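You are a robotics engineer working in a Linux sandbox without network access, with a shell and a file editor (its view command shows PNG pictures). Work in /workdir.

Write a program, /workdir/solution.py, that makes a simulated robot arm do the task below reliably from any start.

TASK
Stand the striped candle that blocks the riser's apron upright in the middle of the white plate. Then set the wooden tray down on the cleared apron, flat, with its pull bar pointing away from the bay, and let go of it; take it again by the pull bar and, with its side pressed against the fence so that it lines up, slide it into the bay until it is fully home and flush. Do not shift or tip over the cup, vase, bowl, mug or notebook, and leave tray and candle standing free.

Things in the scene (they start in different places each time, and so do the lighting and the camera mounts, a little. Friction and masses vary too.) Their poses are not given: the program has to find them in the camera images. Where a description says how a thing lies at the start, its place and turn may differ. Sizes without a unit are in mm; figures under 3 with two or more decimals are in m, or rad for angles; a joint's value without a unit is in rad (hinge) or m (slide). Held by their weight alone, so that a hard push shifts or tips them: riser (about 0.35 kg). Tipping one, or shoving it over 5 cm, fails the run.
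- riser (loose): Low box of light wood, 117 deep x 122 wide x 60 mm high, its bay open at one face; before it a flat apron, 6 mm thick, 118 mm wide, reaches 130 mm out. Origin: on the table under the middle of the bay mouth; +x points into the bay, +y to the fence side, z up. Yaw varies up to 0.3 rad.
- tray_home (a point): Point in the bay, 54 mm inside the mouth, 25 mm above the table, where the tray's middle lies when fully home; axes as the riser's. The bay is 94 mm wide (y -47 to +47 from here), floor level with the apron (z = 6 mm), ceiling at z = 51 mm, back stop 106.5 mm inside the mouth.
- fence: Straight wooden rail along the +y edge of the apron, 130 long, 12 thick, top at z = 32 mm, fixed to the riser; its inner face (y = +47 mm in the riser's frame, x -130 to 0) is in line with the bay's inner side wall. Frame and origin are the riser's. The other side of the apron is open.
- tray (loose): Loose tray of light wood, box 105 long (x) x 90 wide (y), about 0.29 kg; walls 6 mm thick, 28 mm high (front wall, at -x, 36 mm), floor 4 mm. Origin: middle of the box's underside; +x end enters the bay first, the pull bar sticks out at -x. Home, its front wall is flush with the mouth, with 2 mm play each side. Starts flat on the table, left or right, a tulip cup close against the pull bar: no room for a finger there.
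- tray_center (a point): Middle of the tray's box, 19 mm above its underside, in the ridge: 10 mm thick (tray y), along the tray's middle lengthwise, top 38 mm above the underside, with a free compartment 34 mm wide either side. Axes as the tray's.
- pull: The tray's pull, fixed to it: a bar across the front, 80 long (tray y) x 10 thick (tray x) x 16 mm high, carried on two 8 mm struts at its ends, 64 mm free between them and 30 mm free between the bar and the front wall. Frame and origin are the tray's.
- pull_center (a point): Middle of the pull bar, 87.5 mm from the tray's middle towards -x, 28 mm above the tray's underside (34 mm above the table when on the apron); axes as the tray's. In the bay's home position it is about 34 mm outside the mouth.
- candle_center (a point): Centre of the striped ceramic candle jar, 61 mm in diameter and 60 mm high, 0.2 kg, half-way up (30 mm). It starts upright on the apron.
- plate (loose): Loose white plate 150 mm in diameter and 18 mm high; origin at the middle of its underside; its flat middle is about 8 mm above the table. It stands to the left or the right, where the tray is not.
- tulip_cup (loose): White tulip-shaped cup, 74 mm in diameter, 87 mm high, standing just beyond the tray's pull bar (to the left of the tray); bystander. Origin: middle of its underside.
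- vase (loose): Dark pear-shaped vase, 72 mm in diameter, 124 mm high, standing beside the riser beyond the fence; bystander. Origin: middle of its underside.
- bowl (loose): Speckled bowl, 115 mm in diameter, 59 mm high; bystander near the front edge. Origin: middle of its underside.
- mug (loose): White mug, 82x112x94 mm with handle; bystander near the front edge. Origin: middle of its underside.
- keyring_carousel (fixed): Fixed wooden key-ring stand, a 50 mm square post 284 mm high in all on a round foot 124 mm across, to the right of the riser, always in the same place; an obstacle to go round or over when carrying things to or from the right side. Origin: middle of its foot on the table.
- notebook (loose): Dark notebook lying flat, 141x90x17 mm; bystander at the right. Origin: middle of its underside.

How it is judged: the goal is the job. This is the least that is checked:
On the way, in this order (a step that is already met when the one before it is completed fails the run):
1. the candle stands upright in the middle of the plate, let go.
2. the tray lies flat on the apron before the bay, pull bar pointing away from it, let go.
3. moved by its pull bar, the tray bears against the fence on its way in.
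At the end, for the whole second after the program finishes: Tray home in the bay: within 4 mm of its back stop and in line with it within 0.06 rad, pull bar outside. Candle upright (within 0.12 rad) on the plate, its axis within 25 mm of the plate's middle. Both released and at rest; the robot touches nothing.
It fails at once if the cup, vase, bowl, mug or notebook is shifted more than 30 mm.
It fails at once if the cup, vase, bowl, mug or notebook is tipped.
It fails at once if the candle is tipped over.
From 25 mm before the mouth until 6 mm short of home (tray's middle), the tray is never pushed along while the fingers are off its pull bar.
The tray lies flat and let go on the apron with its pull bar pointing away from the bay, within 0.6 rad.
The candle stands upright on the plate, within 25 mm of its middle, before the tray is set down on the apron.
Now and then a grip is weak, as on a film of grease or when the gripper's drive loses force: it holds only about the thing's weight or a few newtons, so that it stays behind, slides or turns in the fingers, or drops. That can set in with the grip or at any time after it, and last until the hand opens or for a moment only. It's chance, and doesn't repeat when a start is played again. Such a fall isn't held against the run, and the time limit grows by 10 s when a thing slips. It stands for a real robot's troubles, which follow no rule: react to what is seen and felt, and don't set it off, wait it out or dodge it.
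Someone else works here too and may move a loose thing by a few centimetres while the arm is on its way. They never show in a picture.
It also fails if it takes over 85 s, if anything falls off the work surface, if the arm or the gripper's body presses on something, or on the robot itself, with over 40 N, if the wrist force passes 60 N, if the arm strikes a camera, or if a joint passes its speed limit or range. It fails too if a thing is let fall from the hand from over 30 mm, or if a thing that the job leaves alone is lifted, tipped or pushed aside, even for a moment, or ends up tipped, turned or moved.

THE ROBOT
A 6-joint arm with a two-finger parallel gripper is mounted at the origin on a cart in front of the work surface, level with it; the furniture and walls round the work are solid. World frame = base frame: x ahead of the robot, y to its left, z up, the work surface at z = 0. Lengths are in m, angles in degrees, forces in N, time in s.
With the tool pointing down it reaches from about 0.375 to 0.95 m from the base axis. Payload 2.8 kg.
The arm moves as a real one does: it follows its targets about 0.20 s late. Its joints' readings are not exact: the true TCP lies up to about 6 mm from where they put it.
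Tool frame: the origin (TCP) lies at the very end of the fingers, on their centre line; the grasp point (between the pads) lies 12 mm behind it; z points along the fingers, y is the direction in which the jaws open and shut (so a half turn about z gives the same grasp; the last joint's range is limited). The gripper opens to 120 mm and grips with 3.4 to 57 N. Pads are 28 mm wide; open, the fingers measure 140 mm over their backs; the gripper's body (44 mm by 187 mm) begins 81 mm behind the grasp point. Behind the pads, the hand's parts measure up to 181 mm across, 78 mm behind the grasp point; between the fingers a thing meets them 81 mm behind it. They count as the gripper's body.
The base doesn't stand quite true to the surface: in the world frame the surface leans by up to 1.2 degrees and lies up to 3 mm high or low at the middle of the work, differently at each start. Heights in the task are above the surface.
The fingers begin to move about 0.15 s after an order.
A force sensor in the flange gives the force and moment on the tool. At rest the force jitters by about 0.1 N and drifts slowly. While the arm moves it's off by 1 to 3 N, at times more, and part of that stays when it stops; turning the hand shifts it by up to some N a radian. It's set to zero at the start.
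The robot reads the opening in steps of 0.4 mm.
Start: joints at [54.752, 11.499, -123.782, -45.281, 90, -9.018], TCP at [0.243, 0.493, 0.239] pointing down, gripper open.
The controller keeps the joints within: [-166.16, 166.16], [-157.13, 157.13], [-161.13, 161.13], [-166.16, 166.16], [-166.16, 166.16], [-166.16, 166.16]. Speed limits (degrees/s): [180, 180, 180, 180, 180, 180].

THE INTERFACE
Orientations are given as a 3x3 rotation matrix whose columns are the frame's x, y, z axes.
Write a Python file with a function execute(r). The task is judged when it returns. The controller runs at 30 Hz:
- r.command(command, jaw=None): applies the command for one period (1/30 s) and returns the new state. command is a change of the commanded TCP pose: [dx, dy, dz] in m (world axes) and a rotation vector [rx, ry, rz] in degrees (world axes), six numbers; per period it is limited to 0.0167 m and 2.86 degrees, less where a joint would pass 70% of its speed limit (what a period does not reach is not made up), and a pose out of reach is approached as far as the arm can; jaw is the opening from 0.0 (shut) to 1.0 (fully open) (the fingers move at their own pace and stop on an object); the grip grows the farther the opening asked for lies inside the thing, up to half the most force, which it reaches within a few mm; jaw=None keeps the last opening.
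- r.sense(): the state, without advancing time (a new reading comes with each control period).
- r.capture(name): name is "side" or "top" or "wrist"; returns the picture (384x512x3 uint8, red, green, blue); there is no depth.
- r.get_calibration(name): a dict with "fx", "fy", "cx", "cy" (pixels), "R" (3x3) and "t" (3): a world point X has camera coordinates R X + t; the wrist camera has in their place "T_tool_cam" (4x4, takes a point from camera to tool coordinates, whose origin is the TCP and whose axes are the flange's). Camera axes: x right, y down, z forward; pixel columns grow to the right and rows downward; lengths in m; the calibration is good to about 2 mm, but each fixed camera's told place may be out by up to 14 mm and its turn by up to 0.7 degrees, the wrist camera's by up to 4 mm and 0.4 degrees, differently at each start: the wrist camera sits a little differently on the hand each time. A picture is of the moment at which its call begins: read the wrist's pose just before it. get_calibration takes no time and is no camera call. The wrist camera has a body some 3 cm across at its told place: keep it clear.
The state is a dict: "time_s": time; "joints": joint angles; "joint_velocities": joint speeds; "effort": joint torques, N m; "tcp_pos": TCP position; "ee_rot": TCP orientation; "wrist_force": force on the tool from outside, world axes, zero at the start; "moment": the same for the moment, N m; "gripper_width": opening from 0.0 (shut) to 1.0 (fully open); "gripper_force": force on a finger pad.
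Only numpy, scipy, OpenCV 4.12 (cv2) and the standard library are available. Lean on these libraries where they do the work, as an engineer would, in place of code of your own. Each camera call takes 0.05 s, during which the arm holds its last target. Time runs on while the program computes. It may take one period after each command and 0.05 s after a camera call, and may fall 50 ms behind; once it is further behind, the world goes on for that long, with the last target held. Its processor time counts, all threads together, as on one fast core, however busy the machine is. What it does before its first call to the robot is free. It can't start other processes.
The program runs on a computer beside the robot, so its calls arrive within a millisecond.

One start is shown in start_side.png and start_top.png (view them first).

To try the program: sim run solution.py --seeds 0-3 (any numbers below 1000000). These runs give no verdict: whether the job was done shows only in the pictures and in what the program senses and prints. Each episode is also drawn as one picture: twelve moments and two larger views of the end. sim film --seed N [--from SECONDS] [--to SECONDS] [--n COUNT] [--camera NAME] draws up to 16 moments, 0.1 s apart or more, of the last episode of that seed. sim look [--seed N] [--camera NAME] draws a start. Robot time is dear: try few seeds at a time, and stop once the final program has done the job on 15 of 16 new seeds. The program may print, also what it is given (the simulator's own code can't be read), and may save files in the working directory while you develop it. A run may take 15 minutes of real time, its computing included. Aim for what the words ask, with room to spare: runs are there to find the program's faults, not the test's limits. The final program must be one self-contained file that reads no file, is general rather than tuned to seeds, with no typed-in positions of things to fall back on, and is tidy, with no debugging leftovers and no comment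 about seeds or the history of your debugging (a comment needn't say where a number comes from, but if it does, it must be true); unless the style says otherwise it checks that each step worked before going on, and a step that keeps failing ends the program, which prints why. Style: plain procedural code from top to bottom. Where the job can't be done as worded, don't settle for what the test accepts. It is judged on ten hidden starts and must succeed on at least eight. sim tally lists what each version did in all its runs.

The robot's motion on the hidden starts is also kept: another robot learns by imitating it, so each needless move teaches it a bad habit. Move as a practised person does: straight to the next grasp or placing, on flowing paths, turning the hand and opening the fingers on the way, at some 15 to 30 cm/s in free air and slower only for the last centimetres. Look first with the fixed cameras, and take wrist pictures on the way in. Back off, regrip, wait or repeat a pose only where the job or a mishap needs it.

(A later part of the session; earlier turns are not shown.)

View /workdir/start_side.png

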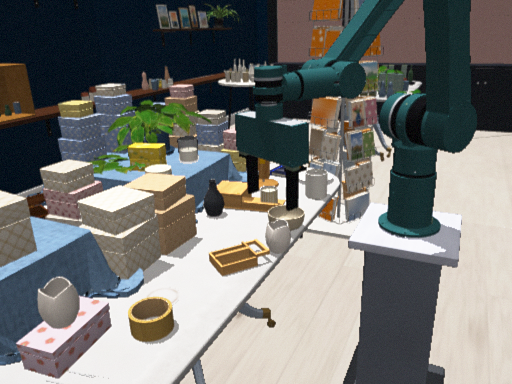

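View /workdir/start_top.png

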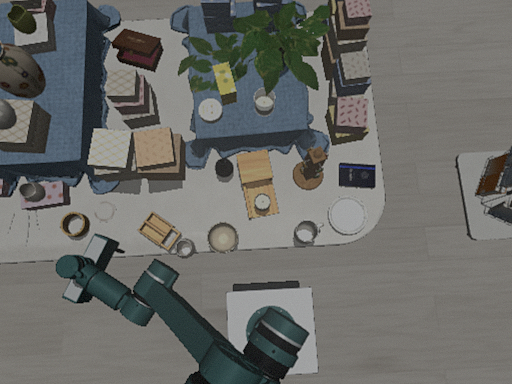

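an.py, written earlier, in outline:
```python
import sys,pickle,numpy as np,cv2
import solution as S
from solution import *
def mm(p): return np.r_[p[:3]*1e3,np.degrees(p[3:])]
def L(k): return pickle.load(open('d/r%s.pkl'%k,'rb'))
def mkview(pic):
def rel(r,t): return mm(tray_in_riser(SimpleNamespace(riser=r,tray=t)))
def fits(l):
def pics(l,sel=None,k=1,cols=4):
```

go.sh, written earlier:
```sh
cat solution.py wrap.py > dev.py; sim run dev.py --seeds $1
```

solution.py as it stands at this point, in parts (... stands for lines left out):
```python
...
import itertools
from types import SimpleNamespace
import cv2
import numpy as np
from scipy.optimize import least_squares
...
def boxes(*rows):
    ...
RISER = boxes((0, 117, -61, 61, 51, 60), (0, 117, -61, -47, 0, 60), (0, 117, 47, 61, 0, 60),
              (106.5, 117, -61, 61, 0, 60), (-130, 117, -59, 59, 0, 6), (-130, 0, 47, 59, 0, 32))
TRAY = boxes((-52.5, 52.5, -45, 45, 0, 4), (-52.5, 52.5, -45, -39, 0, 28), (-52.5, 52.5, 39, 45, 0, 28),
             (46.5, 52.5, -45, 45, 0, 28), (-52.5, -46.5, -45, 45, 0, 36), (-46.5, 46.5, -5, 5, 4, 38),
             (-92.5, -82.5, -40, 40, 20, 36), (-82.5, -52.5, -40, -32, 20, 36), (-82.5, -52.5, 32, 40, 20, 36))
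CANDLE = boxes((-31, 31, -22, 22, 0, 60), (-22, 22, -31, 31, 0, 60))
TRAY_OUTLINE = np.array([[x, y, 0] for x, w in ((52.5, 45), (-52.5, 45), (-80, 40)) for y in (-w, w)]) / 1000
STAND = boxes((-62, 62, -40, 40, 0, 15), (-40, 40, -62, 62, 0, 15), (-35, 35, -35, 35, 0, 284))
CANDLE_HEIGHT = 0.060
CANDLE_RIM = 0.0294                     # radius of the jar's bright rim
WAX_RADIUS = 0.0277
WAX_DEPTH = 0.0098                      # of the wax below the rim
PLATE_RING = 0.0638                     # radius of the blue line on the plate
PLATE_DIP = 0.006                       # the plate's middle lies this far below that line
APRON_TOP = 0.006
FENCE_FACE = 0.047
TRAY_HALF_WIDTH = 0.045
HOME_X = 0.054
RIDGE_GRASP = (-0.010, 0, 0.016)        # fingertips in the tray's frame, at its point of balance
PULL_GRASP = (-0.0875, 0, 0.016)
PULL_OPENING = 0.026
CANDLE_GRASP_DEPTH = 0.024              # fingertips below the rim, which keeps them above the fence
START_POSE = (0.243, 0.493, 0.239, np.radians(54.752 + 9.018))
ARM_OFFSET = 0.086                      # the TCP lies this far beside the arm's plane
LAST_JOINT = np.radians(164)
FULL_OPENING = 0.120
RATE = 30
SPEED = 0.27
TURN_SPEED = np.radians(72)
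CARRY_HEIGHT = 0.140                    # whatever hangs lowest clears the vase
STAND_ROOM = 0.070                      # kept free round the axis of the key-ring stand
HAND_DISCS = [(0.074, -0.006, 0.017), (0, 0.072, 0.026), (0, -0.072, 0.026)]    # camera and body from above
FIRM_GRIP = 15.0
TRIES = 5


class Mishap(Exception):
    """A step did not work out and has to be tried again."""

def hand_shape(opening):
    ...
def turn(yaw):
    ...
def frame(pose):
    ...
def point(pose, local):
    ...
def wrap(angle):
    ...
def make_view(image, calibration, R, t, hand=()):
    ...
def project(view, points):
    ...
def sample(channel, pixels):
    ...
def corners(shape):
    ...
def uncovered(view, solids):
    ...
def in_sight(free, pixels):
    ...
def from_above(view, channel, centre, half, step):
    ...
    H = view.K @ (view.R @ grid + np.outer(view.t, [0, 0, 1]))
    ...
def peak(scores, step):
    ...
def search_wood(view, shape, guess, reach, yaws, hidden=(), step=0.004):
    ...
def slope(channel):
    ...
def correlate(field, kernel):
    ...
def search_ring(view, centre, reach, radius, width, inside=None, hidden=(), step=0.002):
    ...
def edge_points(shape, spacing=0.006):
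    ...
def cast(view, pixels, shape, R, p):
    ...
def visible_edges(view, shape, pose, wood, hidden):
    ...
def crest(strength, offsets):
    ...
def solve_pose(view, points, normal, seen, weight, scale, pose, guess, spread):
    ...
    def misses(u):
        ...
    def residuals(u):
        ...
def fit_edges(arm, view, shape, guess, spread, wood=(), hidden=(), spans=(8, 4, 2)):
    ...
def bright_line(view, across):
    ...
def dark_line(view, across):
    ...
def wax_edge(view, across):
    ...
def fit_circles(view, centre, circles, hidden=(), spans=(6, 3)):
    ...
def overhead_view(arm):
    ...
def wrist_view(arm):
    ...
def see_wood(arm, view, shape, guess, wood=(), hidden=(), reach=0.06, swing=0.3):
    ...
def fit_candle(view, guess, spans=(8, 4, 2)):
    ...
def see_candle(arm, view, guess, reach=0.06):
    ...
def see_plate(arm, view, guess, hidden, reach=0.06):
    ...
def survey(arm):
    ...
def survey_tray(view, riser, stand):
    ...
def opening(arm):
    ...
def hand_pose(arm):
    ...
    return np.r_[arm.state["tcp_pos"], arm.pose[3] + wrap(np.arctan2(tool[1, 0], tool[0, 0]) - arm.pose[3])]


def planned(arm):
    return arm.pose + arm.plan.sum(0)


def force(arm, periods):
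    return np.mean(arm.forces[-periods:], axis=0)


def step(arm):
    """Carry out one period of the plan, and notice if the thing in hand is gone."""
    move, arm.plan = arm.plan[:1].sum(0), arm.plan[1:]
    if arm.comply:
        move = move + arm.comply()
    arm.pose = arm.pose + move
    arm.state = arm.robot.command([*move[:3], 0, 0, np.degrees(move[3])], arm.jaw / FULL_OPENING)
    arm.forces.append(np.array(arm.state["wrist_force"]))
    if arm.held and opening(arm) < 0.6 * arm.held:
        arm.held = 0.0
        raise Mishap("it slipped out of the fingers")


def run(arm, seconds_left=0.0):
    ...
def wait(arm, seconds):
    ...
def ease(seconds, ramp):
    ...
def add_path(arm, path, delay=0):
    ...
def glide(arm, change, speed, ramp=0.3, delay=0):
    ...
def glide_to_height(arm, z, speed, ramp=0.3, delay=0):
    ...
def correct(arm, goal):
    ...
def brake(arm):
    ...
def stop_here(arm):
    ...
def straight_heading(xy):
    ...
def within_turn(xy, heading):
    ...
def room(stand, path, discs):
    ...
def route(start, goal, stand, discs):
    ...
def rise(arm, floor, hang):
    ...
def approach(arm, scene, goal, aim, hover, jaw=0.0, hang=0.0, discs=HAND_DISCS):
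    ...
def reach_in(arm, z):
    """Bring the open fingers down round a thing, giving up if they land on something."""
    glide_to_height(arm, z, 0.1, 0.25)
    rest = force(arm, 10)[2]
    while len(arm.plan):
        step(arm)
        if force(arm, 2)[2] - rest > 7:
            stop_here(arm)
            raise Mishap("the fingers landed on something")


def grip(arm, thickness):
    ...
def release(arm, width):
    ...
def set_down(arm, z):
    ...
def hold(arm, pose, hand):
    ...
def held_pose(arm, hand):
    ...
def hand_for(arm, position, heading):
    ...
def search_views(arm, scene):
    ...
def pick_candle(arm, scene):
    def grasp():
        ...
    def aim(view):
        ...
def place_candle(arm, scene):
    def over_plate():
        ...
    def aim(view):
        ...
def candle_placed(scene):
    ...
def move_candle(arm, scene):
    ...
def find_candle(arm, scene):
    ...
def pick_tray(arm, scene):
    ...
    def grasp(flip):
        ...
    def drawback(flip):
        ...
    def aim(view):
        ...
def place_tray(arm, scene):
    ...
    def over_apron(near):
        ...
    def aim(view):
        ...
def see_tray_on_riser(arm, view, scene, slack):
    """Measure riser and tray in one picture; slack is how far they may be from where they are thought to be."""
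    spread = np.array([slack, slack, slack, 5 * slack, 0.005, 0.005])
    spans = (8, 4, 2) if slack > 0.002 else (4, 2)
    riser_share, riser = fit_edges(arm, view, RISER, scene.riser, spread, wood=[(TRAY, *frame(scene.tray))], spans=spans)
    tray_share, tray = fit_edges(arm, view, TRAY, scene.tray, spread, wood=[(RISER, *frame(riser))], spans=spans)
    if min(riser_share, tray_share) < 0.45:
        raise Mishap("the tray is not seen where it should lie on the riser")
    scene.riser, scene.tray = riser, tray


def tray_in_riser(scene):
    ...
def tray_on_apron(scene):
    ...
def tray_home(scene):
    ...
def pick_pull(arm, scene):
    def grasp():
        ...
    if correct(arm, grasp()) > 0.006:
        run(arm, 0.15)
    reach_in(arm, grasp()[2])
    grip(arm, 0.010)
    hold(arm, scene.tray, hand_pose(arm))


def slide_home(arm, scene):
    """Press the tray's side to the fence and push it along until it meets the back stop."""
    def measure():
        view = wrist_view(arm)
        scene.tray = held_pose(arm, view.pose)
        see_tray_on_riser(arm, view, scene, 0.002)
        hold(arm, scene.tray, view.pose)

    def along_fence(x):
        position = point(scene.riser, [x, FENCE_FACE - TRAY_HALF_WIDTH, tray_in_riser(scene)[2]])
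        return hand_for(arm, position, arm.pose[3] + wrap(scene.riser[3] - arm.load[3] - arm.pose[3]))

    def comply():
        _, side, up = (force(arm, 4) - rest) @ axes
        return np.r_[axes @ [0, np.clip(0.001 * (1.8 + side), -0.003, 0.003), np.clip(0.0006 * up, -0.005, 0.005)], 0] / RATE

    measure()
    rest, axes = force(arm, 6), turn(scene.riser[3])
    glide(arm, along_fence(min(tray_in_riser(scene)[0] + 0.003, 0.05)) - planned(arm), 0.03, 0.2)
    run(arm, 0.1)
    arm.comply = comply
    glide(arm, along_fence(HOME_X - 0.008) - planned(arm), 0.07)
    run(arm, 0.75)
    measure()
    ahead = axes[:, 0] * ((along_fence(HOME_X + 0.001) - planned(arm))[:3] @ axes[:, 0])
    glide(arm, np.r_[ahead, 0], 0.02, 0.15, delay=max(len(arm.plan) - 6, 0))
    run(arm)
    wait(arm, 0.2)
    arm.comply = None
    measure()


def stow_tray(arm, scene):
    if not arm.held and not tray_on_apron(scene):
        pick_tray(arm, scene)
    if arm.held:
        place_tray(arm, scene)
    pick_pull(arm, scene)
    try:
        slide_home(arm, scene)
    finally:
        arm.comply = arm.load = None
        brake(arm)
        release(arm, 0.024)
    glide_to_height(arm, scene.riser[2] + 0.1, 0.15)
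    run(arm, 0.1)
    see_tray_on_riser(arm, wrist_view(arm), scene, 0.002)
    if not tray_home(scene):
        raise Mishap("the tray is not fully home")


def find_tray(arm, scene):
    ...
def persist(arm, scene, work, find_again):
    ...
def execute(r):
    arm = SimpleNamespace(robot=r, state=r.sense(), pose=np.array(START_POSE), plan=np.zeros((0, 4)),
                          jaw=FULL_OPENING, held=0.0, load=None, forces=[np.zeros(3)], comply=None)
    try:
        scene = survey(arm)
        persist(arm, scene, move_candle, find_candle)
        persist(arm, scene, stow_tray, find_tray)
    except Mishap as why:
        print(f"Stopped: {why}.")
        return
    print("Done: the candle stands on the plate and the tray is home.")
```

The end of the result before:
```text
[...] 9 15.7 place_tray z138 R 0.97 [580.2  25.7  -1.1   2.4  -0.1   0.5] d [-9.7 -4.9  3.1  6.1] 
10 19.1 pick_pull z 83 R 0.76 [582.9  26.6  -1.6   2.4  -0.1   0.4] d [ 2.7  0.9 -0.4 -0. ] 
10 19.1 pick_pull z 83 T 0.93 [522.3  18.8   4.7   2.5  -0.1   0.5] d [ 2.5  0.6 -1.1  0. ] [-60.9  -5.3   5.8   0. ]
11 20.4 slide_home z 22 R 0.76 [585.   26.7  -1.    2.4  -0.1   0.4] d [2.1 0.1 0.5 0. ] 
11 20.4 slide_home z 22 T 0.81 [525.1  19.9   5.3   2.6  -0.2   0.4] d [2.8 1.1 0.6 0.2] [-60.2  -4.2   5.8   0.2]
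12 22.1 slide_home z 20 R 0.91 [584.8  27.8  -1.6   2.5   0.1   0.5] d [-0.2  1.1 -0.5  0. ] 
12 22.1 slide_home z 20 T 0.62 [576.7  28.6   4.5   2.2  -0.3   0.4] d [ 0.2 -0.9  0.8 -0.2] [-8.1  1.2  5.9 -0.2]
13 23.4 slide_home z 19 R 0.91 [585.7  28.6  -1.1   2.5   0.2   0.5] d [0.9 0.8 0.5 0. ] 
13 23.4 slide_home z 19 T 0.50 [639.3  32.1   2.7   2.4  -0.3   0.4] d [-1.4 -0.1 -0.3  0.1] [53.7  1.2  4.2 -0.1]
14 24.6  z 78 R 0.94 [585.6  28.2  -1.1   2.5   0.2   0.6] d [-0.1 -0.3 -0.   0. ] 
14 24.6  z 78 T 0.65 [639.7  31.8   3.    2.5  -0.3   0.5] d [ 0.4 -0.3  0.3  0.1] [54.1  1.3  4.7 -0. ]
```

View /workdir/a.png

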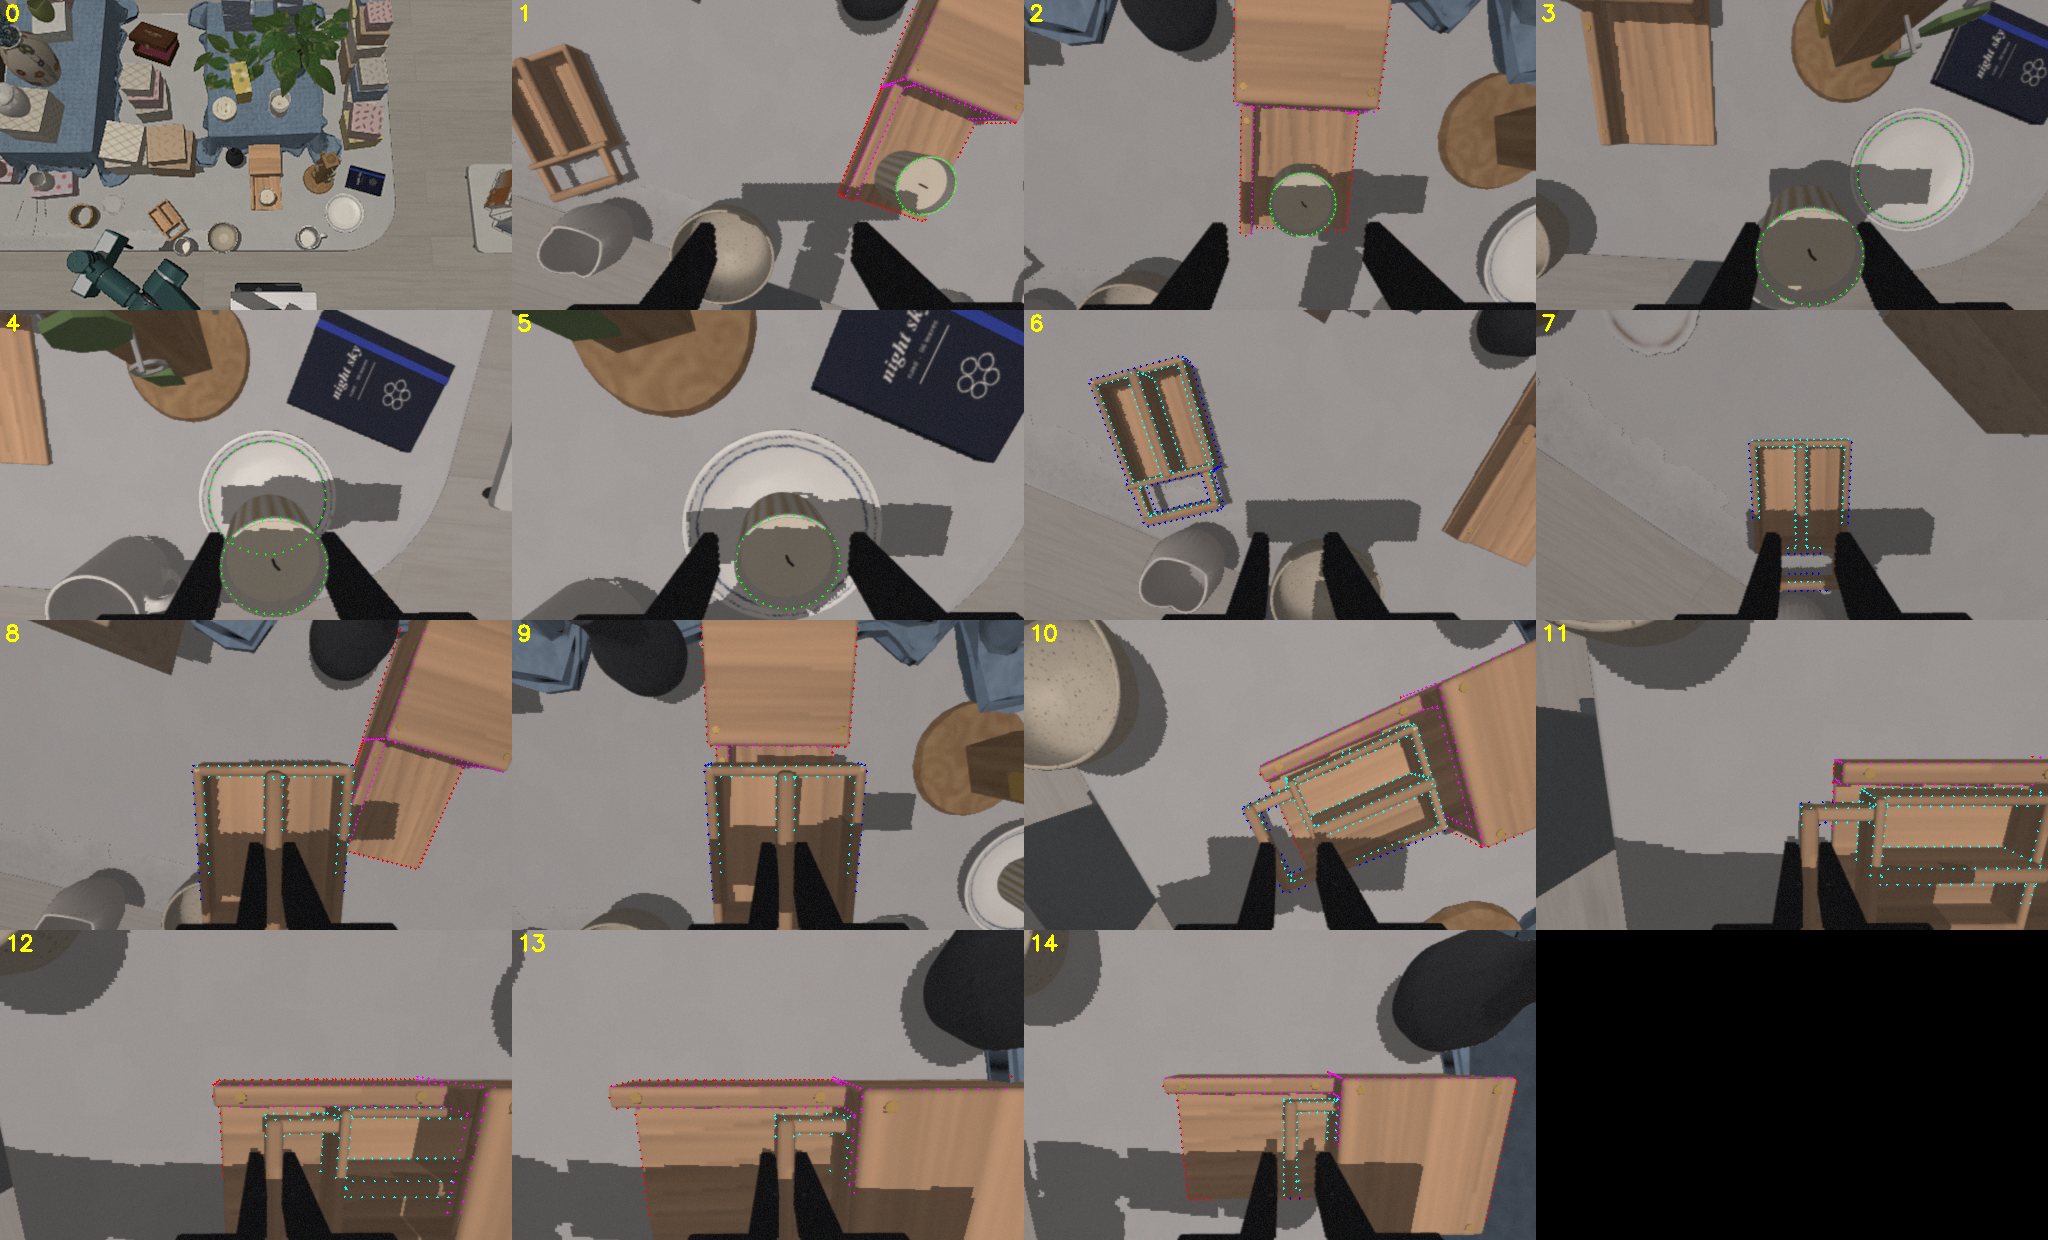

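```bash
cd /workdir; cat > sl.py <<'E'
from an import *
def slide(l,n=2):
    ev=[t for t,k in l['ev'] if k=='slide_home'][-1]
    r=[f[3][1] for f in l['fits'] if f[1]=='R' and l['pics'][f[0]][1]['time_s']>=ev-.01][0]; A=turn(r[3])
    T=[x for x in l['ticks'] if x[2]['time_s']>=ev-.5 and x[3] in('grip','slide_home','release')]
    F0=np.mean([x[2]['wrist_force'] for x in T[:6]],0); M0=np.mean([x[2]['moment'] for x in T[:6]],0)
    for i in range(0,len(T)-n,n):
        c,j,s,ph=T[i]; F=np.mean([x[2]['wrist_force'] for x in T[i:i+n]],0); M=np.mean([x[2]['moment'] for x in T[i:i+n]],0)
        print('%.2f'%s['time_s'],ph[:5],'cmd',(c[:3]-r[:3])@A*1e3,'tcp',(s['tcp_pos']-r[:3])@A*1e3,'F',(F-F0)@A,'M',(M-M0)@A*100,'w%.1f g%.0f'%(s['gripper_width']*120,s['gripper_force']))
if __name__=='__main__': slide(L(sys.argv[1]),int(sys.argv[2]))
E
python3 sl.py 3 2; sim tally
```

View /workdir/pics/film_13_0.png

```text
20.10 grip cmd [-150.3   -5.2   22.5] tcp [-150.2   -2.3   29.6] F [-0.  -0.1  0.1] M [-0.4  0.8 -0.1] w26.2 g0
20.17 grip cmd [-150.3   -5.2   22.5] tcp [-150.    -2.3   26.6] F [0.1 0.2 0.2] M [ 1.5 -0.3  0.2] w26.2 g0
20.23 grip cmd [-150.3   -5.2   22.5] tcp [-150.    -2.9   24.8] F [-0.1 -0.1 -0.4] M [-1.2 -0.6 -0.1] w25.0 g0
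20.30 grip cmd [-150.3   -5.2   22.5] tcp [-149.9   -3.4   23.8] F [-0.6  0.6  2. ] M [ 3.3 16.6  0.8] w12.3 g0
20.37 grip cmd [-150.3   -5.2   22.5] tcp [-149.8   -3.8   23.5] F [-1.5  0.6  4.8] M [11.9 30.8  3.1] w9.7 g29
20.48 slide cmd [-150.3   -5.2   22.5] tcp [-149.4   -4.3   23.3] F [-0.2  1.   4.3] M [13.5 10.3  3.2] w9.7 g29
20.55 slide cmd [-150.3   -5.2   22.5] tcp [-149.3   -4.6   22.9] F [1.5 0.5 1.2] M [  5.7 -13.4   1.6] w10.1 g15
20.62 slide cmd [-150.3   -5.2   22.5] tcp [-149.4   -4.6   22.7] F [1.8 0.7 1.1] M [  4.7 -17.1   1.1] w10.1 g13
20.68 slide cmd [-150.1   -4.7   22.5] tcp [-149.6   -4.8   22.5] F [1.7 0.5 1.2] M [  2.7 -17.6  -0. ] w10.1 g13
20.75 slide cmd [-149.5   -3.4   22.7] tcp [-149.6   -4.8   22.4] F [1.6 0.6 1.4] M [  2.4 -18.   -1. ] w10.1 g13
20.82 slide cmd [-148.8   -1.7   22.9] tcp [-149.7   -4.8   22.4] F [1.4 0.6 1.6] M [  2.6 -15.4  -0.4] w10.1 g13
20.88 slide cmd [-148.     0.1   23.1] tcp [-149.6   -4.8   22.3] F [-0.7  0.8  1. ] M [ 4.8 21.8  1.6] w10.1 g13
20.95 slide cmd [-147.3    1.7   23.3] tcp [-149.2   -4.8   22.3] F [-0.9 -0.3  0.3] M [-9.9 28.  -3.5] w10.1 g13
21.02 slide cmd [-146.9    2.7   23.4] tcp [-148.4   -3.5   22.2] F [-0.7 -0.5  1. ] M [-16.4  19.4  -2.1] w10.1 g13
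21.08 slide cmd [-146.3    2.9   23.3] tcp [-148.1   -1.5   21.7] F [-0.3 -1.3  1.8] M [-23.7  14.3  -5.3] w10.1 g13
21.15 slide cmd [-144.4    2.9   23.2] tcp [-147.7    0.    21.6] F [-1.2 -1.   5.2] M [-26.2  22.   -5.1] w9.7 g28
21.22 slide cmd [-140.9    2.9   23.1] tcp [-147.1    1.1   21.6] F [-1.7 -1.4  6.7] M [-25.2  35.5  -5.6] w9.7 g28
21.28 slide cmd [-136.5    2.9   23.2] tcp [-145.8    2.    21.6] F [-3.4  0.9  6.6] M [-10.2  50.   -3. ] w9.7 g28
21.35 slide cmd [-131.9    2.9   23.3] tcp [-143.5    2.5   21.5] F [-3.1 -0.2  7.2] M [-11.7  49.   -1.4] w9.7 g28
21.42 slide cmd [-127.3    3.    23.4] tcp [-140.1    2.7   21.5] F [-2.9  0.8  6.3] M [-7.2 47.  -1.6] w9.7 g28
21.48 slide cmd [-122.8    3.1   23.5] tcp [-136.2    2.8   21.5] F [-2.8  0.2  5.6] M [-8.5 44.4 -1.2] w9.7 g28
21.55 slide cmd [-118.2    3.2   23.5] tcp [-132.     2.9   21.5] F [-2.8  0.6  5.2] M [-10.2  41.3  -1.3] w9.7 g28
21.62 slide cmd [-113.6    3.3   23.6] tcp [-127.7    3.    21.5] F [-2.5  0.8  4.9] M [-10.2  41.7  -1.6] w9.7 g28
21.68 slide cmd [-109.     3.4   23.6] tcp [-123.3    3.1   21.4] F [-2.3  0.   4.8] M [-14.8  43.6  -1.3] w9.7 g28
21.75 slide cmd [-104.4    3.5   23.6] tcp [-118.9    3.1   21.4] F [-1.7  0.6  3.4] M [-21.3  39.7  -3.8] w9.7 g28
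21.82 slide cmd [-99.8   3.6  23.6] tcp [-114.4    3.1   21.4] F [-0.7 -0.8  1.1] M [-27.8  25.2  -4.4] w9.7 g28
21.88 slide cmd [-95.2   3.7  23.6] tcp [-109.9    3.5   21.4] F [-1.1 -0.5 -0.5] M [-25.7  16.   -8.1] w9.7 g28
21.95 slide cmd [-90.7   3.7  23.4] tcp [-105.2    3.8   21.6] F [-1.2 -0.5 -2.2] M [-26.3  21.2 -11. ] w9.7 g28
22.02 slide cmd [-86.1   3.8  23.2] tcp [-100.4    4.    21.7] F [-0.8 -0.5 -2.4] M [-24.   26.5 -11.1] w9.7 g29
22.13 slide cmd [-81.5   3.8  23. ] tcp [-92.1   4.2  21.9] F [-0.4 -0.6 -3.5] M [-20.8  26.7  -9.2] w9.7 g29
22.20 slide cmd [-76.9   3.8  22.7] tcp [-88.1   4.2  22.1] F [-1.1 -0.2 -3.2] M [-19.8  30.8 -10.4] w9.7 g29
22.27 slide cmd [-72.3   3.9  22.4] tcp [-84.9   4.3  21.9] F [-0.6 -0.1 -3.3] M [-18.8  35.   -8.7] w9.7 g29
22.33 slide cmd [-67.7   4.   22.1] tcp [-80.7   4.3  22.1] F [-0.3  0.6 -3.3] M [-16.7  33.4  -9.1] w9.7 g29
22.40 slide cmd [-63.1   4.   21.8] tcp [-75.8   4.3  22.6] F [-0.7  0.3 -3.2] M [-16.7  31.9  -9. ] w9.7 g29
22.47 slide cmd [-58.5   4.1  21.5] tcp [-70.9   4.3  23. ] F [-0.7 -0.2 -3.5] M [-16.3  31.   -9. ] w9.7 g29
22.53 slide cmd [-54.    4.2  21.2] tcp [-65.8   4.3  23.6] F [-0.6 -0.7 -3.1] M [-19.   33.2  -9.1] w9.7 g29
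22.60 slide cmd [-49.5   4.3  20.9] tcp [-60.7   4.2  24.1] F [-1.  -0.6 -2.8] M [-19.9  28.4  -9.8] w9.7 g29
22.67 slide cmd [-46.1   4.3  20.6] tcp [-56.2   4.3  23.6] F [-0.1 -0.7 -3.3] M [-20.8  27.7  -7.1] w9.7 g29
22.73 slide cmd [-43.7   4.3  20.3] tcp [-52.5   4.5  22.4] F [-0.7 -0.2 -2.6] M [-17.3  30.1  -6.6] w9.7 g29
22.80 slide cmd [-41.9   4.4  20. ] tcp [-49.    4.6  21.5] F [-0.1  0.4 -3.2] M [-16.5  29.2  -5.7] w9.7 g29
22.87 slide cmd [-40.6   4.4  19.8] tcp [-46.1   4.7  20.9] F [-0.3  0.3 -2. ] M [-19.6  30.   -6. ] w9.7 g29
22.93 slide cmd [-39.3   4.5  19.5] tcp [-43.5   4.7  20.7] F [-1.5 -0.6 -0.3] M [-23.1  33.9  -6.1] w9.7 g29
23.00 slide cmd [-38.    4.6  19.3] tcp [-41.3   4.7  20.6] F [-2.2 -1.2  2.4] M [-26.2  42.7  -4.9] w9.7 g28
23.07 slide cmd [-36.7   4.6  19.2] tcp [-39.6   4.6  20.5] F [-2.6 -0.9  4.3] M [-26.  46.  -5.] w9.7 g28
23.13 slide cmd [-35.5   4.6  19.2] tcp [-38.    4.6  20.4] F [-2.8 -0.5  5.4] M [-24.9  50.1  -4.9] w9.7 g28
23.20 slide cmd [-35.    4.7  19.3] tcp [-36.5   4.6  20.3] F [-3.9 -0.2  7. ] M [-25.1  53.9  -5.6] w9.7 g28
23.27 slide cmd [-34.9   4.7  19.4] tcp [-35.2   4.6  20.3] F [-3.5 -0.5  6.9] M [-24.3  58.3  -5.3] w9.7 g28
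23.33 slide cmd [-34.9   4.8  19.5] tcp [-34.4   4.7  20.3] F [-3.8 -0.2  7.8] M [-20.9  69.2  -4.9] w9.7 g28
23.40 slide cmd [-34.9   4.8  19.6] tcp [-34.    4.8  20.3] F [-4.  -0.3  7.6] M [-20.4  69.2  -4.4] w9.7 g28
23.52 slide cmd [-34.9   4.8  19.7] tcp [-33.8   4.9  20.3] F [-4.2 -0.3  8.2] M [-21.9  70.1  -3.9] w9.7 g28
23.58 slide cmd [-34.9   4.8  19.7] tcp [-33.7   4.9  20.3] F [-4.1 -0.7  8. ] M [-23.8  70.4  -4.1] w9.7 g28
23.65 slide cmd [-34.9   4.8  19.7] tcp [-33.7   4.9  20.3] F [-4.3 -1.   8.6] M [-24.4  70.9  -4.4] w9.7 g28
23.72 relea cmd [-34.9   4.8  19.7] tcp [-33.7   4.9  20.3] F [-4.5 -0.7  8.4] M [-24.3  71.2  -3.4] w9.7 g28
23.78 relea cmd [-34.9   4.8  19.7] tcp [-33.7   4.9  20.3] F [-1.9 -0.4  4.6] M [-12.5  35.4  -2.2] w9.7 g28
version 1, grab.py: 8 runs, on seeds 0-7; peak wrist force 1 N, highest fall 0 mm, largest shift of a thing to be left alone 0 mm
version 2, ex.py: 1 runs, on seeds 4; peak wrist force 1 N, highest fall 0 mm, largest shift of a thing to be left alone 0 mm
version 3, dev.py: 1 runs, on seeds 0; peak wrist force 17 N, highest fall 0 mm, largest shift of a thing to be left alone 0 mm
version 4, dev.py: 1 runs, on seeds 0; peak wrist force 10 N, highest fall 0 mm, largest shift of a thing to be left alone 0 mm
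version 5, dev.py: 1 runs, on seeds 0; peak wrist force 11 N, highest fall 0 mm, largest shift of a thing to be left alone 0 mm
version 6, dev.py: 1 runs, on seeds 0; peak wrist force 11 N, highest fall 0 mm, largest shift of a thing to be left alone 0 mm
The program as it stands hasn't run.
```

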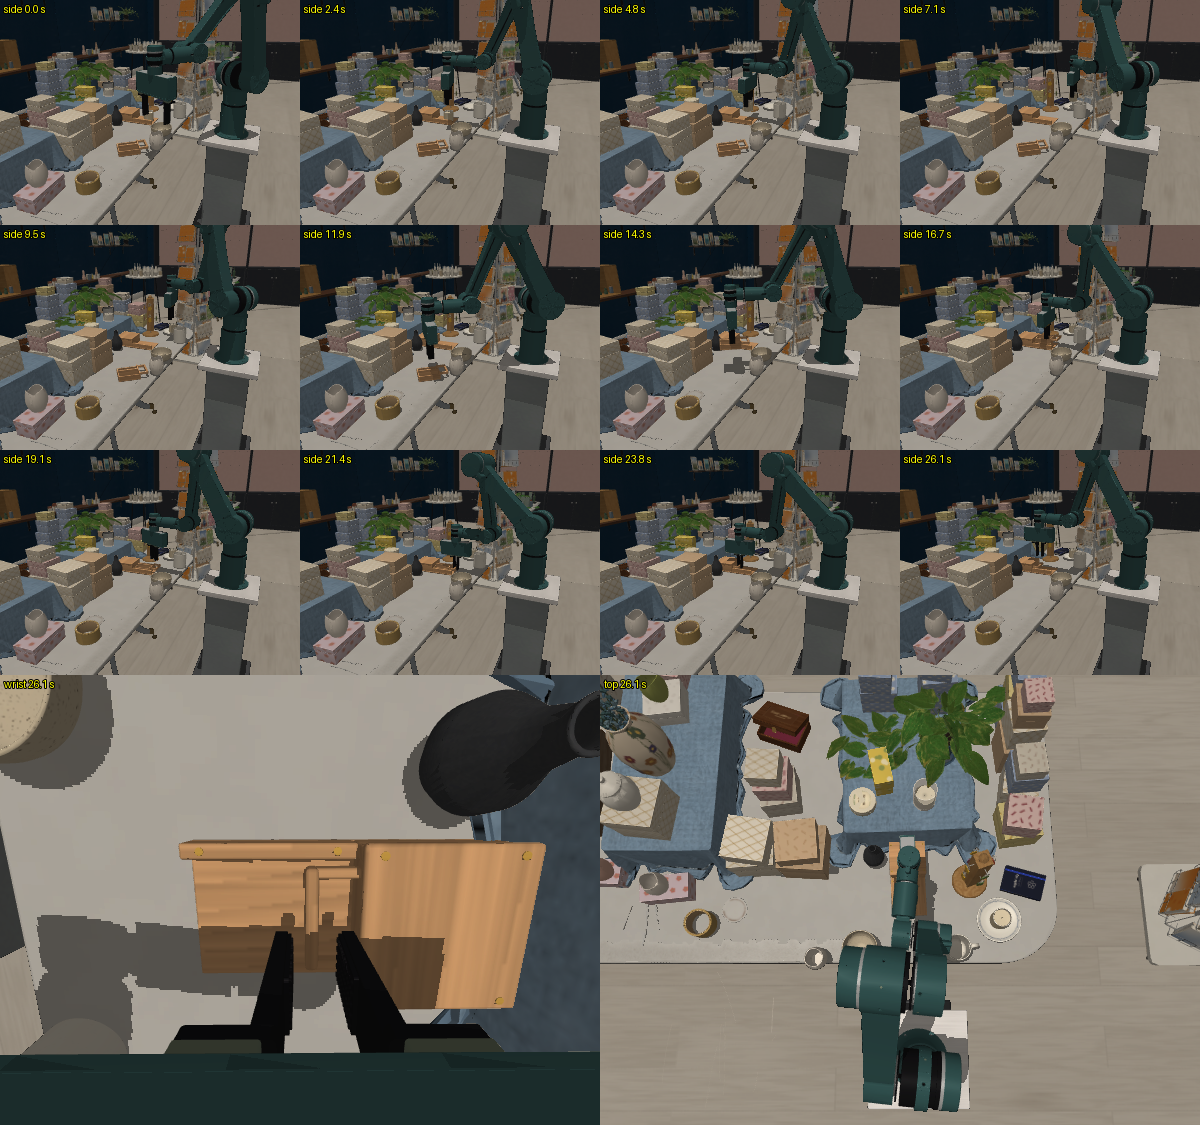

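```bash
cd /workdir; python3 - <<'E'
s=open('solution.py').read()
a=s.index('def slide_home'); b=s.index('def stow_tray')
s=s[:a]+'''def slide_home(arm, scene):
    """Press the tray's side to the fence and push it along until it meets the back stop."""
    def measure():
        view = wrist_view(arm)
        scene.tray = held_pose(arm, view.pose)
        see_tray_on_riser(arm, view, scene, 0.002)
        hold(arm, scene.tray, view.pose)

    def along_fence(x):
        """Hand pose with the tray's side on the fence, its near corner leading by a hair."""
        position = point(scene.riser, [x, FENCE_FACE - TRAY_HALF_WIDTH + 0.0005, tray_in_riser(scene)[2]])
        return hand_for(arm, position, arm.pose[3] + wrap(scene.riser[3] - 0.005 - arm.load[3] - arm.pose[3]))

    def comply():
        """Lean lightly on fence and apron. The moment tells the sideways force more finely than the force does."""
        change = felt(arm, 3) - rest
        on_fence, on_apron = -change[3:] @ axes[:, 0] / FLANGE_TO_PADS, change[2]
        sideways = np.clip(0.0016 * (FENCE_FORCE - on_fence), -0.003, 0.003)
        upward = np.clip(0.0006 * (on_apron - 2), -0.004, 0.004)
        return np.r_[axes @ [0, sideways, upward], 0] / RATE

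    def push_to(x, speed, ramp):
        ahead = axes[:, 0] * ((along_fence(x) - planned(arm))[:3] @ axes[:, 0])
        glide(arm, np.r_[ahead, 0], speed, ramp, delay=max(len(arm.plan) - 6, 0))

    rest, axes = np.mean(arm.felt[-15:-8], axis=0), turn(scene.riser[3])
    measure()
    glide(arm, along_fence(min(tray_in_riser(scene)[0] + 0.002, HOME_X)) - planned(arm), 0.03, 0.2)
    run(arm, 0.07)
    arm.comply = comply
    glide(arm, along_fence(HOME_X - 0.008) - planned(arm) + np.r_[0, 0, 0, 0], 0.07)
    run(arm, 0.75)
    measure()
    for _ in range(3):
        push_to(HOME_X + 0.001, 0.02, 0.15)
        run(arm)
        arm.comply = None
        wait(arm, 0.17)
        measure()
        if tray_home(scene):
            return
    raise Mishap("the tray does not go in")


'''.replace(" + np.r_[0, 0, 0, 0]","")+s[b:]
s=s.replace('''def force(arm, periods):
    return np.mean(arm.forces[-periods:], axis=0)''','''def felt(arm, periods):
    """Force and moment on the tool, averaged over the last periods."""
    return np.mean(arm.felt[-periods:], axis=0)''').replace('arm.forces.append(np.array(arm.state["wrist_force"]))','arm.felt.append(np.r_[arm.state["wrist_force"], arm.state["moment"]])').replace("force(arm, ","felt(arm, ").replace("forces=[np.zeros(3)]","felt=[np.zeros(6)]")
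s=s.replace("FIRM_GRIP = 15.0","FLANGE_TO_PADS = 0.18\nFENCE_FORCE = 2.0\nFIRM_GRIP = 15.0")
s=s.replace('''    if min(riser_share, tray_share) < 0.45:
        raise Mishap("the tray is not seen where it should lie on the riser")
    scene.riser, scene.tray = riser, tray
''','''    if min(riser_share, tray_share) < 0.35:
        raise Mishap("the tray is not seen where it should lie on the riser")
    scene.riser, scene.tray = riser, tray
''')
open('solution.py','w').write(s)
from an import *
log,_,_=pickle.load(open('d/ex.pkl','rb')); print(np.array([np.r_[s['time_s'],s['moment']*100] for _,s in log if s['time_s']>9.8][::6]).T)
E
for s in 1 12 17 40; do sh go.sh $s; done; for k in 4 5 6 7; do python3 an.py $k; done
```

```text
[[ 9.8 10.  10.3 10.5 10.7 10.9 11.1 11.3 11.5 11.7 11.9 12.1 12.3 12.5 12.7 12.9 13.1 13.3 13.5 13.7]
 [ 6.5  6.5  8.   7.5  9.2 10.2  8.7 10.4  6.8 10.5  7.4  8.3  9.4 10.7 10.5  9.7  9.8  7.5  9.3  9.2]
 [-3.2 -1.5 -3.1 -2.9 -1.   1.  -0.6  0.4  0.3 -1.3 -1.2 -1.8 -1.1 -0.7 -0.2  0.6  2.  -2.6 -0.2 -0.9]
 [-0.8 -1.4 -1.5 -1.3 -2.8 -3.2 -2.5 -3.  -1.7 -2.5 -2.1 -1.3 -2.1 -2.9 -3.7 -3.8 -3.1 -2.  -2.4 -1.7]]
seed 1: ran (26.14 s, 0.23 s of it while the program computed)
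  peaks (forces smoothed over 0.04 s; joint_speed as a share of its limit): {'wrist_N': 8.93, 'joint_speed': 0.45}
  printed:
    Trying again: the fingers closed to 0 mm, not 10.
    Stopped: the tray is not to be seen lying upright.
    log 4
seed 1 drawn, picture: /workdir/pics/film_14_1.png
1 run
seed 12: ran (33.71 s, 0.33 s of it while the program computed)
  peaks (forces smoothed over 0.04 s; joint_speed as a share of its limit): {'wrist_N': 14.92, 'joint_speed': 0.39}
  printed:
    Trying again: it slipped out of the fingers.
    Trying again: it slipped out of the fingers.
    Done: the candle stands on the plate and the tray is home.
    log 5
seed 12 drawn, picture: /workdir/pics/film_15_12.png
1 run
seed 17: ran (27.07 s, 0.19 s of it while the program computed)
  peaks (forces smoothed over 0.04 s; joint_speed as a share of its limit): {'wrist_N': 16.15, 'joint_speed': 0.58}
  printed:
    Trying again: the tray is not seen where it should lie on the riser.
    Stopped: the tray is not to be seen lying upright.
    log 6
seed 17 drawn, picture: /workdir/pics/film_16_17.png
1 run
seed 40: ran (27.03 s, 0.15 s of it while the program computed)
  peaks (forces smoothed over 0.04 s; joint_speed as a share of its limit): {'wrist_N': 10.39, 'joint_speed': 0.57}
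  printed:
    Done: the candle stands on the plate and the tray is home.
    log 7
seed 40 drawn, picture: /workdir/pics/film_17_40.png
1 run
pick_candle@0.0 reach_in@2.7 grip@3.4 place_candle@3.8 set_down@6.7 release@7.8 pick_tray@8.4 reach_in@12.1 grip@12.8 place_tray@13.2 set_down@17.7 release@18.7 pick_pull@18.9 reach_in@20.7 grip@21.4 release@22.1
1 1.7 pick_candl z176 C 0.99 [420.3  77.2  66.7] d [-1.3  1.3  0.7] 
1 1.7 pick_candl z176 R 0.84 [502.9  99.3  -7.3  15.2  -0.7   0.3] d [ 8.9 -4.7 -7.3 -3.1] 
2 2.4 pick_candl z135 C 0.96 [420.7  77.3  66.8] d [-1.1  0.1  0.1] 
2 2.4 pick_candl z135 R 0.97 [500.7 103.4  -3.6  15.4  -0.8   1. ] d [5.7 0.1 3.7 0.2] 
3 5.7 place_cand z172 C 1.00 [411.7 317.9 196.1] d [ 0.8  2.5 -0.3] 
3 5.7 place_cand z172 P 1.00 [413.5 458.5  12. ] d [ 1.5  4.5 -2. ] 
4 6.5 place_cand z138 C 0.97 [413.4 454.2 162.5] d [0.4 0.2 0.6] 
4 6.5 place_cand z138 P 1.00 [415.2 458.5  13.1] d [3.7 4.  1.1] 
5 8.3 place_cand z 44 C 0.99 [415.7 460.1  65.1] d [-0.2  0.9 -2. ] 
6 11.0 pick_tray z140 T 0.92 [ 389.5 -282.7   -0.2  176.2    0.     0.1] d [-0.5 -1.7 -0.2  0.2] 
7 11.8 pick_tray z114 T 0.92 [ 387.9 -282.2    0.6  175.7    0.1    0.2] d [ 2.4  0.5  0.8 -6.2] 
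8 16.3 place_tray z153 T 0.76 [422.3  -5.7 137.1 329.1  -0.7  -0.7] d [ 1.8  0.6 -0.4  0.2] 
8 16.3 place_tray z153 R 0.80 [502.4 107.8  -7.7  15.6  -0.2   1.2] d [ 1.8  4.4 -4.1  0.2] 
9 17.0 place_tray z132 T 0.95 [441.5  81.1 116.2 373.4   0.6  -0.6] d [-2.6 -0.4 -0.2  0. ] 
9 17.0 place_tray z132 R 0.83 [476.4  96.9  -3.9  15.5  -0.1   1.2] d [ 2.  -6.9  3.8  5.6] 
10 20.5 pick_pull z 82 R 0.38 [473.9  94.7  -4.6  15.3  -0.2   1.2] d [-2.5 -2.3 -0.8 -0.2] 
10 20.5 pick_pull z 82 T 0.80 [417.4  74.7   4.7 375.2  -0.2   1.2] d [ 1.  -2.  -2.7 -0.3] [-59.9  -4.4   8.1  -0. ]
11 23.4  z130 T 0.23 [378.7  75.7  -2.1 376.2  -0.2   1.1] d [-2.7 -4.   2.6 -4.8] [-96.8   6.8   0.5   0.9]
12 24.6  z239 T 0.37 [413.9  86.4  -2.  387.9  -0.1   1.2] d [ 4.5 -1.3  2.6 -4.5] [-60.1   7.8   1.4  12.7]
pick_candle@0.0 reach_in@3.4 grip@4.1 place_candle@4.4 pick_candle@5.8 reach_in@6.7 grip@7.4 place_candle@7.7 pick_candle@9.1 reach_in@10.0 grip@10.7 place_candle@11.0 set_down@13.4 release@14.6 pick_tray@15.3 reach_in@19.1 grip@19.8 place_tray@20.1 set_down@23.5 release@24.7 pick_pull@24.9 reach_in@26.8 grip@27.5 slide_home@27.8 release@31.2
1 2.2 pick_candl z169 C 0.43 [479.6  -9.5  71.8] d [0.6 3.4 5.8] 
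2 2.9 pick_candl z136 C 0.99 [480.1 -12.4  68. ] d [-0.4  0.4  2. ] 
2 2.9 pick_candl z136 R 1.00 [533.9  -6.   -0.  -11.2  -0.3  -0.4] d [-4.1  2.  -0.   2.5] 
3 5.6  z137 C 0.79 [481.7 -12.7  68.5] d [ 0.2 -0.2  3.5] 
4 5.8 pick_candl z138 C 0.81 [481.8 -12.7  68.7] d [-1.4 -0.   0.2] 
4 5.8 pick_candl z138 R 1.00 [533.9  -6.1   0.1 -11.2  -0.6  -0.5] d [-0.  -0.1  0.1  0.1] 
5 6.4 pick_candl z136 C 0.82 [481.5 -12.6  68.3] d [-1.8  0.  -0.4] 
5 6.4 pick_candl z136 R 1.00 [534.   -6.2   0.1 -11.2  -0.7  -0.4] d [ 0.2 -0.1  0.1 -0. ] 
6 8.9  z137 C 0.81 [481.8 -12.5  68.7] d [0.3 0.1 3.6] 
7 9.1 pick_candl z138 C 0.79 [481.6 -12.5  68.3] d [-1.7 -0.  -0.4] 
7 9.1 pick_candl z138 R 1.00 [534.   -6.2   0.2 -11.2  -0.7  -0.4] d [ 0.  -0.   0.1  0. ] 
8 9.7 pick_candl z136 C 0.81 [481.7 -12.5  68.6] d [-1.4 -0.   0.3] 
8 9.7 pick_candl z136 R 1.00 [533.7  -6.2   0.1 -11.2  -0.8  -0.5] d [-0.4  0.  -0.1 -0. ] 
9 12.4 place_cand z175 C 0.73 [ 428.9 -114.7  198.4] d [ 0.2 -0.1 -1.6] 
9 12.4 place_cand z175 P 1.00 [ 395.9 -276.8   16.7] d [-2.1 -0.8  2.7] 
10 13.3 place_cand z146 C 0.70 [ 397.5 -272.7  169.4] d [ 0.3 -0.1  0.4] 
10 13.3 place_cand z146 P 0.98 [ 396.4 -275.1   17.2] d [0.6 1.6 0.6] 
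11 15.2 place_cand z 50 C 0.79 [ 397.8 -275.4   70.2] d [ 0.3 -0.9 -1.1] 
12 18.0 pick_tray z142 T 0.94 [487.2 477.7  -5.8   4.1  -0.1   0.1] d [-4.8 -1.3 -5.8  0.1] 
13 18.9 pick_tray z106 T 0.96 [488.6 477.   -4.    3.6  -0.1   0.1] d [-2.5 -0.7  1.8  5.2] 
14 22.4 place_tray z157 T 0.94 [479.5 154.8 139.5  -6.2   0.   -0.4] d [-0.3  0.6 -1.1  0.1] 
14 22.4 place_tray z157 R 0.76 [534.1  -9.   -2.1 -11.4  -1.1  -0. ] d [ 0.5 -2.8 -2.2 -0.2] 
15 23.2 place_tray z144 T 0.94 [478.2   4.  127.3 -11.2   0.2  -1. ] d [0.2 0.  0.2 0. ] 
15 23.2 place_tray z144 R 0.90 [531.4  -6.1   0.1 -11.2  -1.   -0.1] d [ 1.3 -9.   2.2  5.9] 
16 26.5 pick_pull z 84 R 0.78 [533.7  -3.6   0.  -11.4  -1.1  -0.2] d [ 2.3  2.5 -0.  -0.2] 
16 26.5 pick_pull z 84 T 0.92 [470.6   2.2   6.  -11.4  -1.1  -0.1] d [ 0.1  2.  -1.  -0.1] [-63.   -6.8   6.3  -0.1]
17 27.8 slide_home z 22 R 0.79 [534.2  -3.9   0.1 -11.3  -1.1  -0.2] d [ 0.5 -0.3  0.1  0.1] 
17 27.8 slide_home z 22 T 0.81 [472.4   2.2   6.6 -11.5  -1.2  -0.2] d [ 1.8 -0.   0.6 -0.1] [-61.7  -6.2   6.8  -0.2]
18 29.5 slide_home z 23 R 0.76 [535.7  -1.4   0.  -11.8  -1.1  -0.2] d [ 1.5  2.5 -0.1 -0.4] 
18 29.5 slide_home z 23 T 0.71 [527.    2.8   7.6 -11.7  -1.2  -0.2] d [-0.  -0.  -0.1 -0.2] [-9.4  2.2  7.7  0.1]
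19 31.0 slide_home z 23 R 0.89 [536.4  -0.1   0.3 -11.7  -1.1  -0.2] d [0.7 1.4 0.3 0.1] 
19 31.0 slide_home z 23 T 0.75 [590.8  -9.2   6.9 -11.8  -1.2  -0.2] d [ 0.2 -0.2 -0.1  0. ] [55.2  2.   6.3 -0.1]
20 32.1  z 78 R 0.89 [536.8  -0.    0.2 -11.7  -1.   -0.2] d [ 0.5  0.  -0.  -0. ] 
20 32.1  z 78 T 0.89 [590.7  -9.3   7.8 -11.9  -1.3  -0.2] d [-0.2 -0.1  0.9 -0.1] [54.6  1.7  7.2 -0.2]
pick_candle@0.0 reach_in@2.7 grip@3.5 place_candle@3.8 set_down@6.9 release@8.1 pick_tray@8.7 reach_in@12.7 grip@13.3 place_tray@13.7 set_down@16.7 release@18.0 pick_pull@18.2 reach_in@20.1 grip@20.6 slide_home@20.9 release@23.1
1 1.8 pick_candl z176 C 0.79 [502.8 111.6  71.5] d [0.1 2.  5.5] 
1 1.8 pick_candl z176 R 0.82 [579.4 111.5   0.1  -4.9  -0.1   0.2] d [ 1.4 -0.5  0.1 -0.3] 
2 2.4 pick_candl z139 C 0.85 [503.8 109.6  69.5] d [-2.1 -0.5 -2. ] 
2 2.4 pick_candl z139 R 0.96 [579.  112.5   0.5  -5.   -0.1   0.3] d [-0.4  1.   0.5 -0. ] 
3 5.8 place_cand z176 C 0.97 [ 396.7 -155.5  199.7] d [ 0.4  0.3 -1.1] 
3 5.8 place_cand z176 P 1.00 [ 415.  -323.5    8.8] d [ 3.   0.5 -5.2] 
4 6.7 place_cand z137 C 1.00 [ 413.7 -321.1  159.9] d [-0.1 -0.1 -0.4] 
4 6.7 place_cand z137 P 1.00 [ 416.  -322.     9.7] d [-0.9  1.5  0.9] 
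5 8.6 place_cand z 42 C 0.97 [ 416.6 -323.1   61.8] d [ 0.5 -1.2 -1.9] 
6 11.3 pick_tray z143 T 0.07 [389.9 353.8  -0.7 234.6   0.   -0. ] d [ 3.9 -2.2 -0.7  0.8] 
7 12.1 pick_tray z114 T 0.97 [407.5 372.    6.3 251.2   0.1   0.1] d [ 1.5 -0.   6.3  0.2] 
8 15.4 place_tray z155 T 0.98 [471.8 222.9 137.8 309.5  -0.7   1.1] d [-1.7  0.4 -1.4  0. ] 
8 15.4 place_tray z155 R 1.00 [577.4 109.1  -0.2  -4.8   0.1   0.4] d [-1.6 -3.4 -0.7  0.2] 
9 16.1 place_tray z143 T 0.93 [518.9 113.2 126.7 352.9  -0.9   0.1] d [ 0.7  0.   0.3 -0.1] 
9 16.1 place_tray z143 R 0.91 [564.8 113.5   0.4  -4.8   0.1   0.3] d [-0.6 -7.6  0.6  5.7] 
10 19.8 pick_pull z 84 R 0.42 [563.9 117.    0.1  -4.6   0.    0.3] d [-0.9  3.5 -0.3  0.2] 
10 19.8 pick_pull z 84 T 0.93 [503.  117.9   7.3 355.1   0.1   0.3] d [-1.   3.6 -1.  -0.1] [-60.9  -4.1   6.8  -0.3]
11 20.9 slide_home z 24 R 0.44 [563.9 117.6   0.4  -4.8  -0.    0.3] d [-0.   0.6  0.2 -0.2] 
11 20.9 slide_home z 24 T 0.85 [504.3 118.1   7.9 354.8   0.1   0.2] d [ 1.3  0.2  0.6 -0.2] [-59.5  -4.6   7.2  -0.3]
12 22.7 slide_home z 24 R 0.15 [562.7 120.8  -0.9  -4.9  -0.    0.3] d [-1.2  3.2 -1.2 -0. ] 
12 22.7 slide_home z 24 T 0.72 [554.1 124.4   7.3 355.1  -0.    0.1] d [ 0.1 -0.4 -0.4  0. ] [-8.9  2.8  8.1  0. ]
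13 24.3  z137 T 0.13 [490.9 141.7   2.5 354.9  -0.1   0.3] d [-5.2  2.9  2.1 -0.2] [-73.4  14.7   3.   -0.2]
14 25.5  z247 T 0.15 [490.9 142.5   2.3 357.3  -0.    0.3] d [-1.1  3.7  2.  -3.5] [-73.4  15.5   2.8   2.2]
pick_candle@0.0 reach_in@3.1 grip@3.9 place_candle@4.2 set_down@7.3 release@8.8 pick_tray@9.4 reach_in@13.3 grip@13.9 place_tray@14.3 set_down@17.1 release@18.2 pick_pull@18.4 reach_in@20.3 grip@20.9 slide_home@21.2 release@24.5
1 2.0 pick_candl z170 C 0.56 [440.6  -5.4  65. ] d [-0.6 -3.3 -1. ] 
1 2.0 pick_candl z170 R 0.64 [507.6   2.3  -4.4   3.3  -0.2   0.1] d [-2.4  2.3 -4.4 -1.3] 
2 2.8 pick_candl z132 C 1.00 [442.1  -3.   64.4] d [-3.1 -0.6 -0.6] 
2 2.8 pick_candl z132 R 1.00 [507.5   8.8  -6.2   4.1  -0.6   1.1] d [-0.1 -1.5 -1.8  0.8] 
3 6.2 place_cand z170 C 0.93 [434.1 259.8 193.7] d [-0.1  1.6 -0.6] 
3 6.2 place_cand z170 P 0.68 [453.2 419.8  38.6] d [  5.2 -14.2  24.6] 
4 6.8 place_cand z161 C 0.97 [448.5 410.  184.3] d [-0.1 -0.1 -0.4] 
4 6.8 place_cand z161 P 0.98 [448.1 441.1   6.4] d [  2.9   7.3 -32.2] 
5 9.3 place_cand z 38 C 1.00 [449.7 443.2  59.9] d [ 0.5  1.1 -0.4] 
6 12.2 pick_tray z137 T 0.77 [ 377.9 -314.7   -4.4  119.7   -0.2    0.3] d [ 1.9  0.3 -4.4 -4.1] 
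7 13.1 pick_tray z109 T 0.91 [ 380.1 -310.8   -0.8  119.4   -0.3    0.5] d [ 2.2  3.9  3.6 -0.3] 
8 16.1 place_tray z148 T 0.92 [ 406.  -118.5  133.5   51.     1.5    0.4] d [ 0.4 -0.8  1.2 -0.2] 
8 16.1 place_tray z148 R 0.11 [470.1 -52.2  -7.3  17.5  -0.6   1.1] d [ 2.6 -1.  -1.1  1.9] 
9 16.9 place_tray z134 T 0.92 [444.1  -3.  119.    7.6   0.9  -1.6] d [ 0.3 -0.1  0.2  0.2] 
9 16.9 place_tray z134 R 0.00 [471.5  24.8  -6.2   9.8  -0.6   1.1] d [0. 0. 0. 0.] 
10 20.0 pick_pull z 81 R 0.63 [507.5   8.4  -5.5   5.   -0.5   1.1] d [-0.  -0.4  0.8  0.9] 
10 20.0 pick_pull z 81 T 0.80 [446.9   0.4   3.3   5.8  -0.6   1.1] d [ 1.1  0.9 -1.5  0.5] [-61.2  -2.8   7.5   0.9]
11 21.2 slide_home z 21 R 0.88 [509.    7.4  -5.4   4.4  -0.5   1.2] d [ 1.5 -1.   0.1 -0.5] 
11 21.2 slide_home z 21 T 0.77 [449.1   1.7   4.1   6.   -0.4   1. ] d [2.2 1.3 0.8 0.2] [-60.4  -1.1   8.2   1.6]
12 22.9 slide_home z 20 R 0.73 [510.1   7.7  -5.7   4.1  -0.5   1.2] d [ 1.1  0.3 -0.3 -0.4] 
12 22.9 slide_home z 20 T 0.71 [499.8   9.6   1.5   4.1  -0.2   1. ] d [ 0.3  0.2 -1.2  0.1] [-10.3   2.6   7.    0. ]
13 24.3 slide_home z 18 R 0.69 [510.2   9.5  -6.2   4.1  -0.6   1.1] d [ 0.1  1.8 -0.5  0. ] 
13 24.3 slide_home z 18 T 0.59 [565.1  17.9  -0.7   4.2  -0.2   1. ] d [ 0.4  0.  -0.  -0.1] [55.2  4.5  6.6  0.1]
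14 25.5  z 74 R 0.91 [510.6  11.9  -4.9   3.9  -0.6   1.2] d [ 0.4  2.4  1.3 -0.2] 
14 25.5  z 74 T 0.81 [564.8  18.5  -0.8   4.2  -0.2   1. ] d [-0.2  0.6 -0.1 -0. ] [54.4  2.9  5.2  0.3]
```

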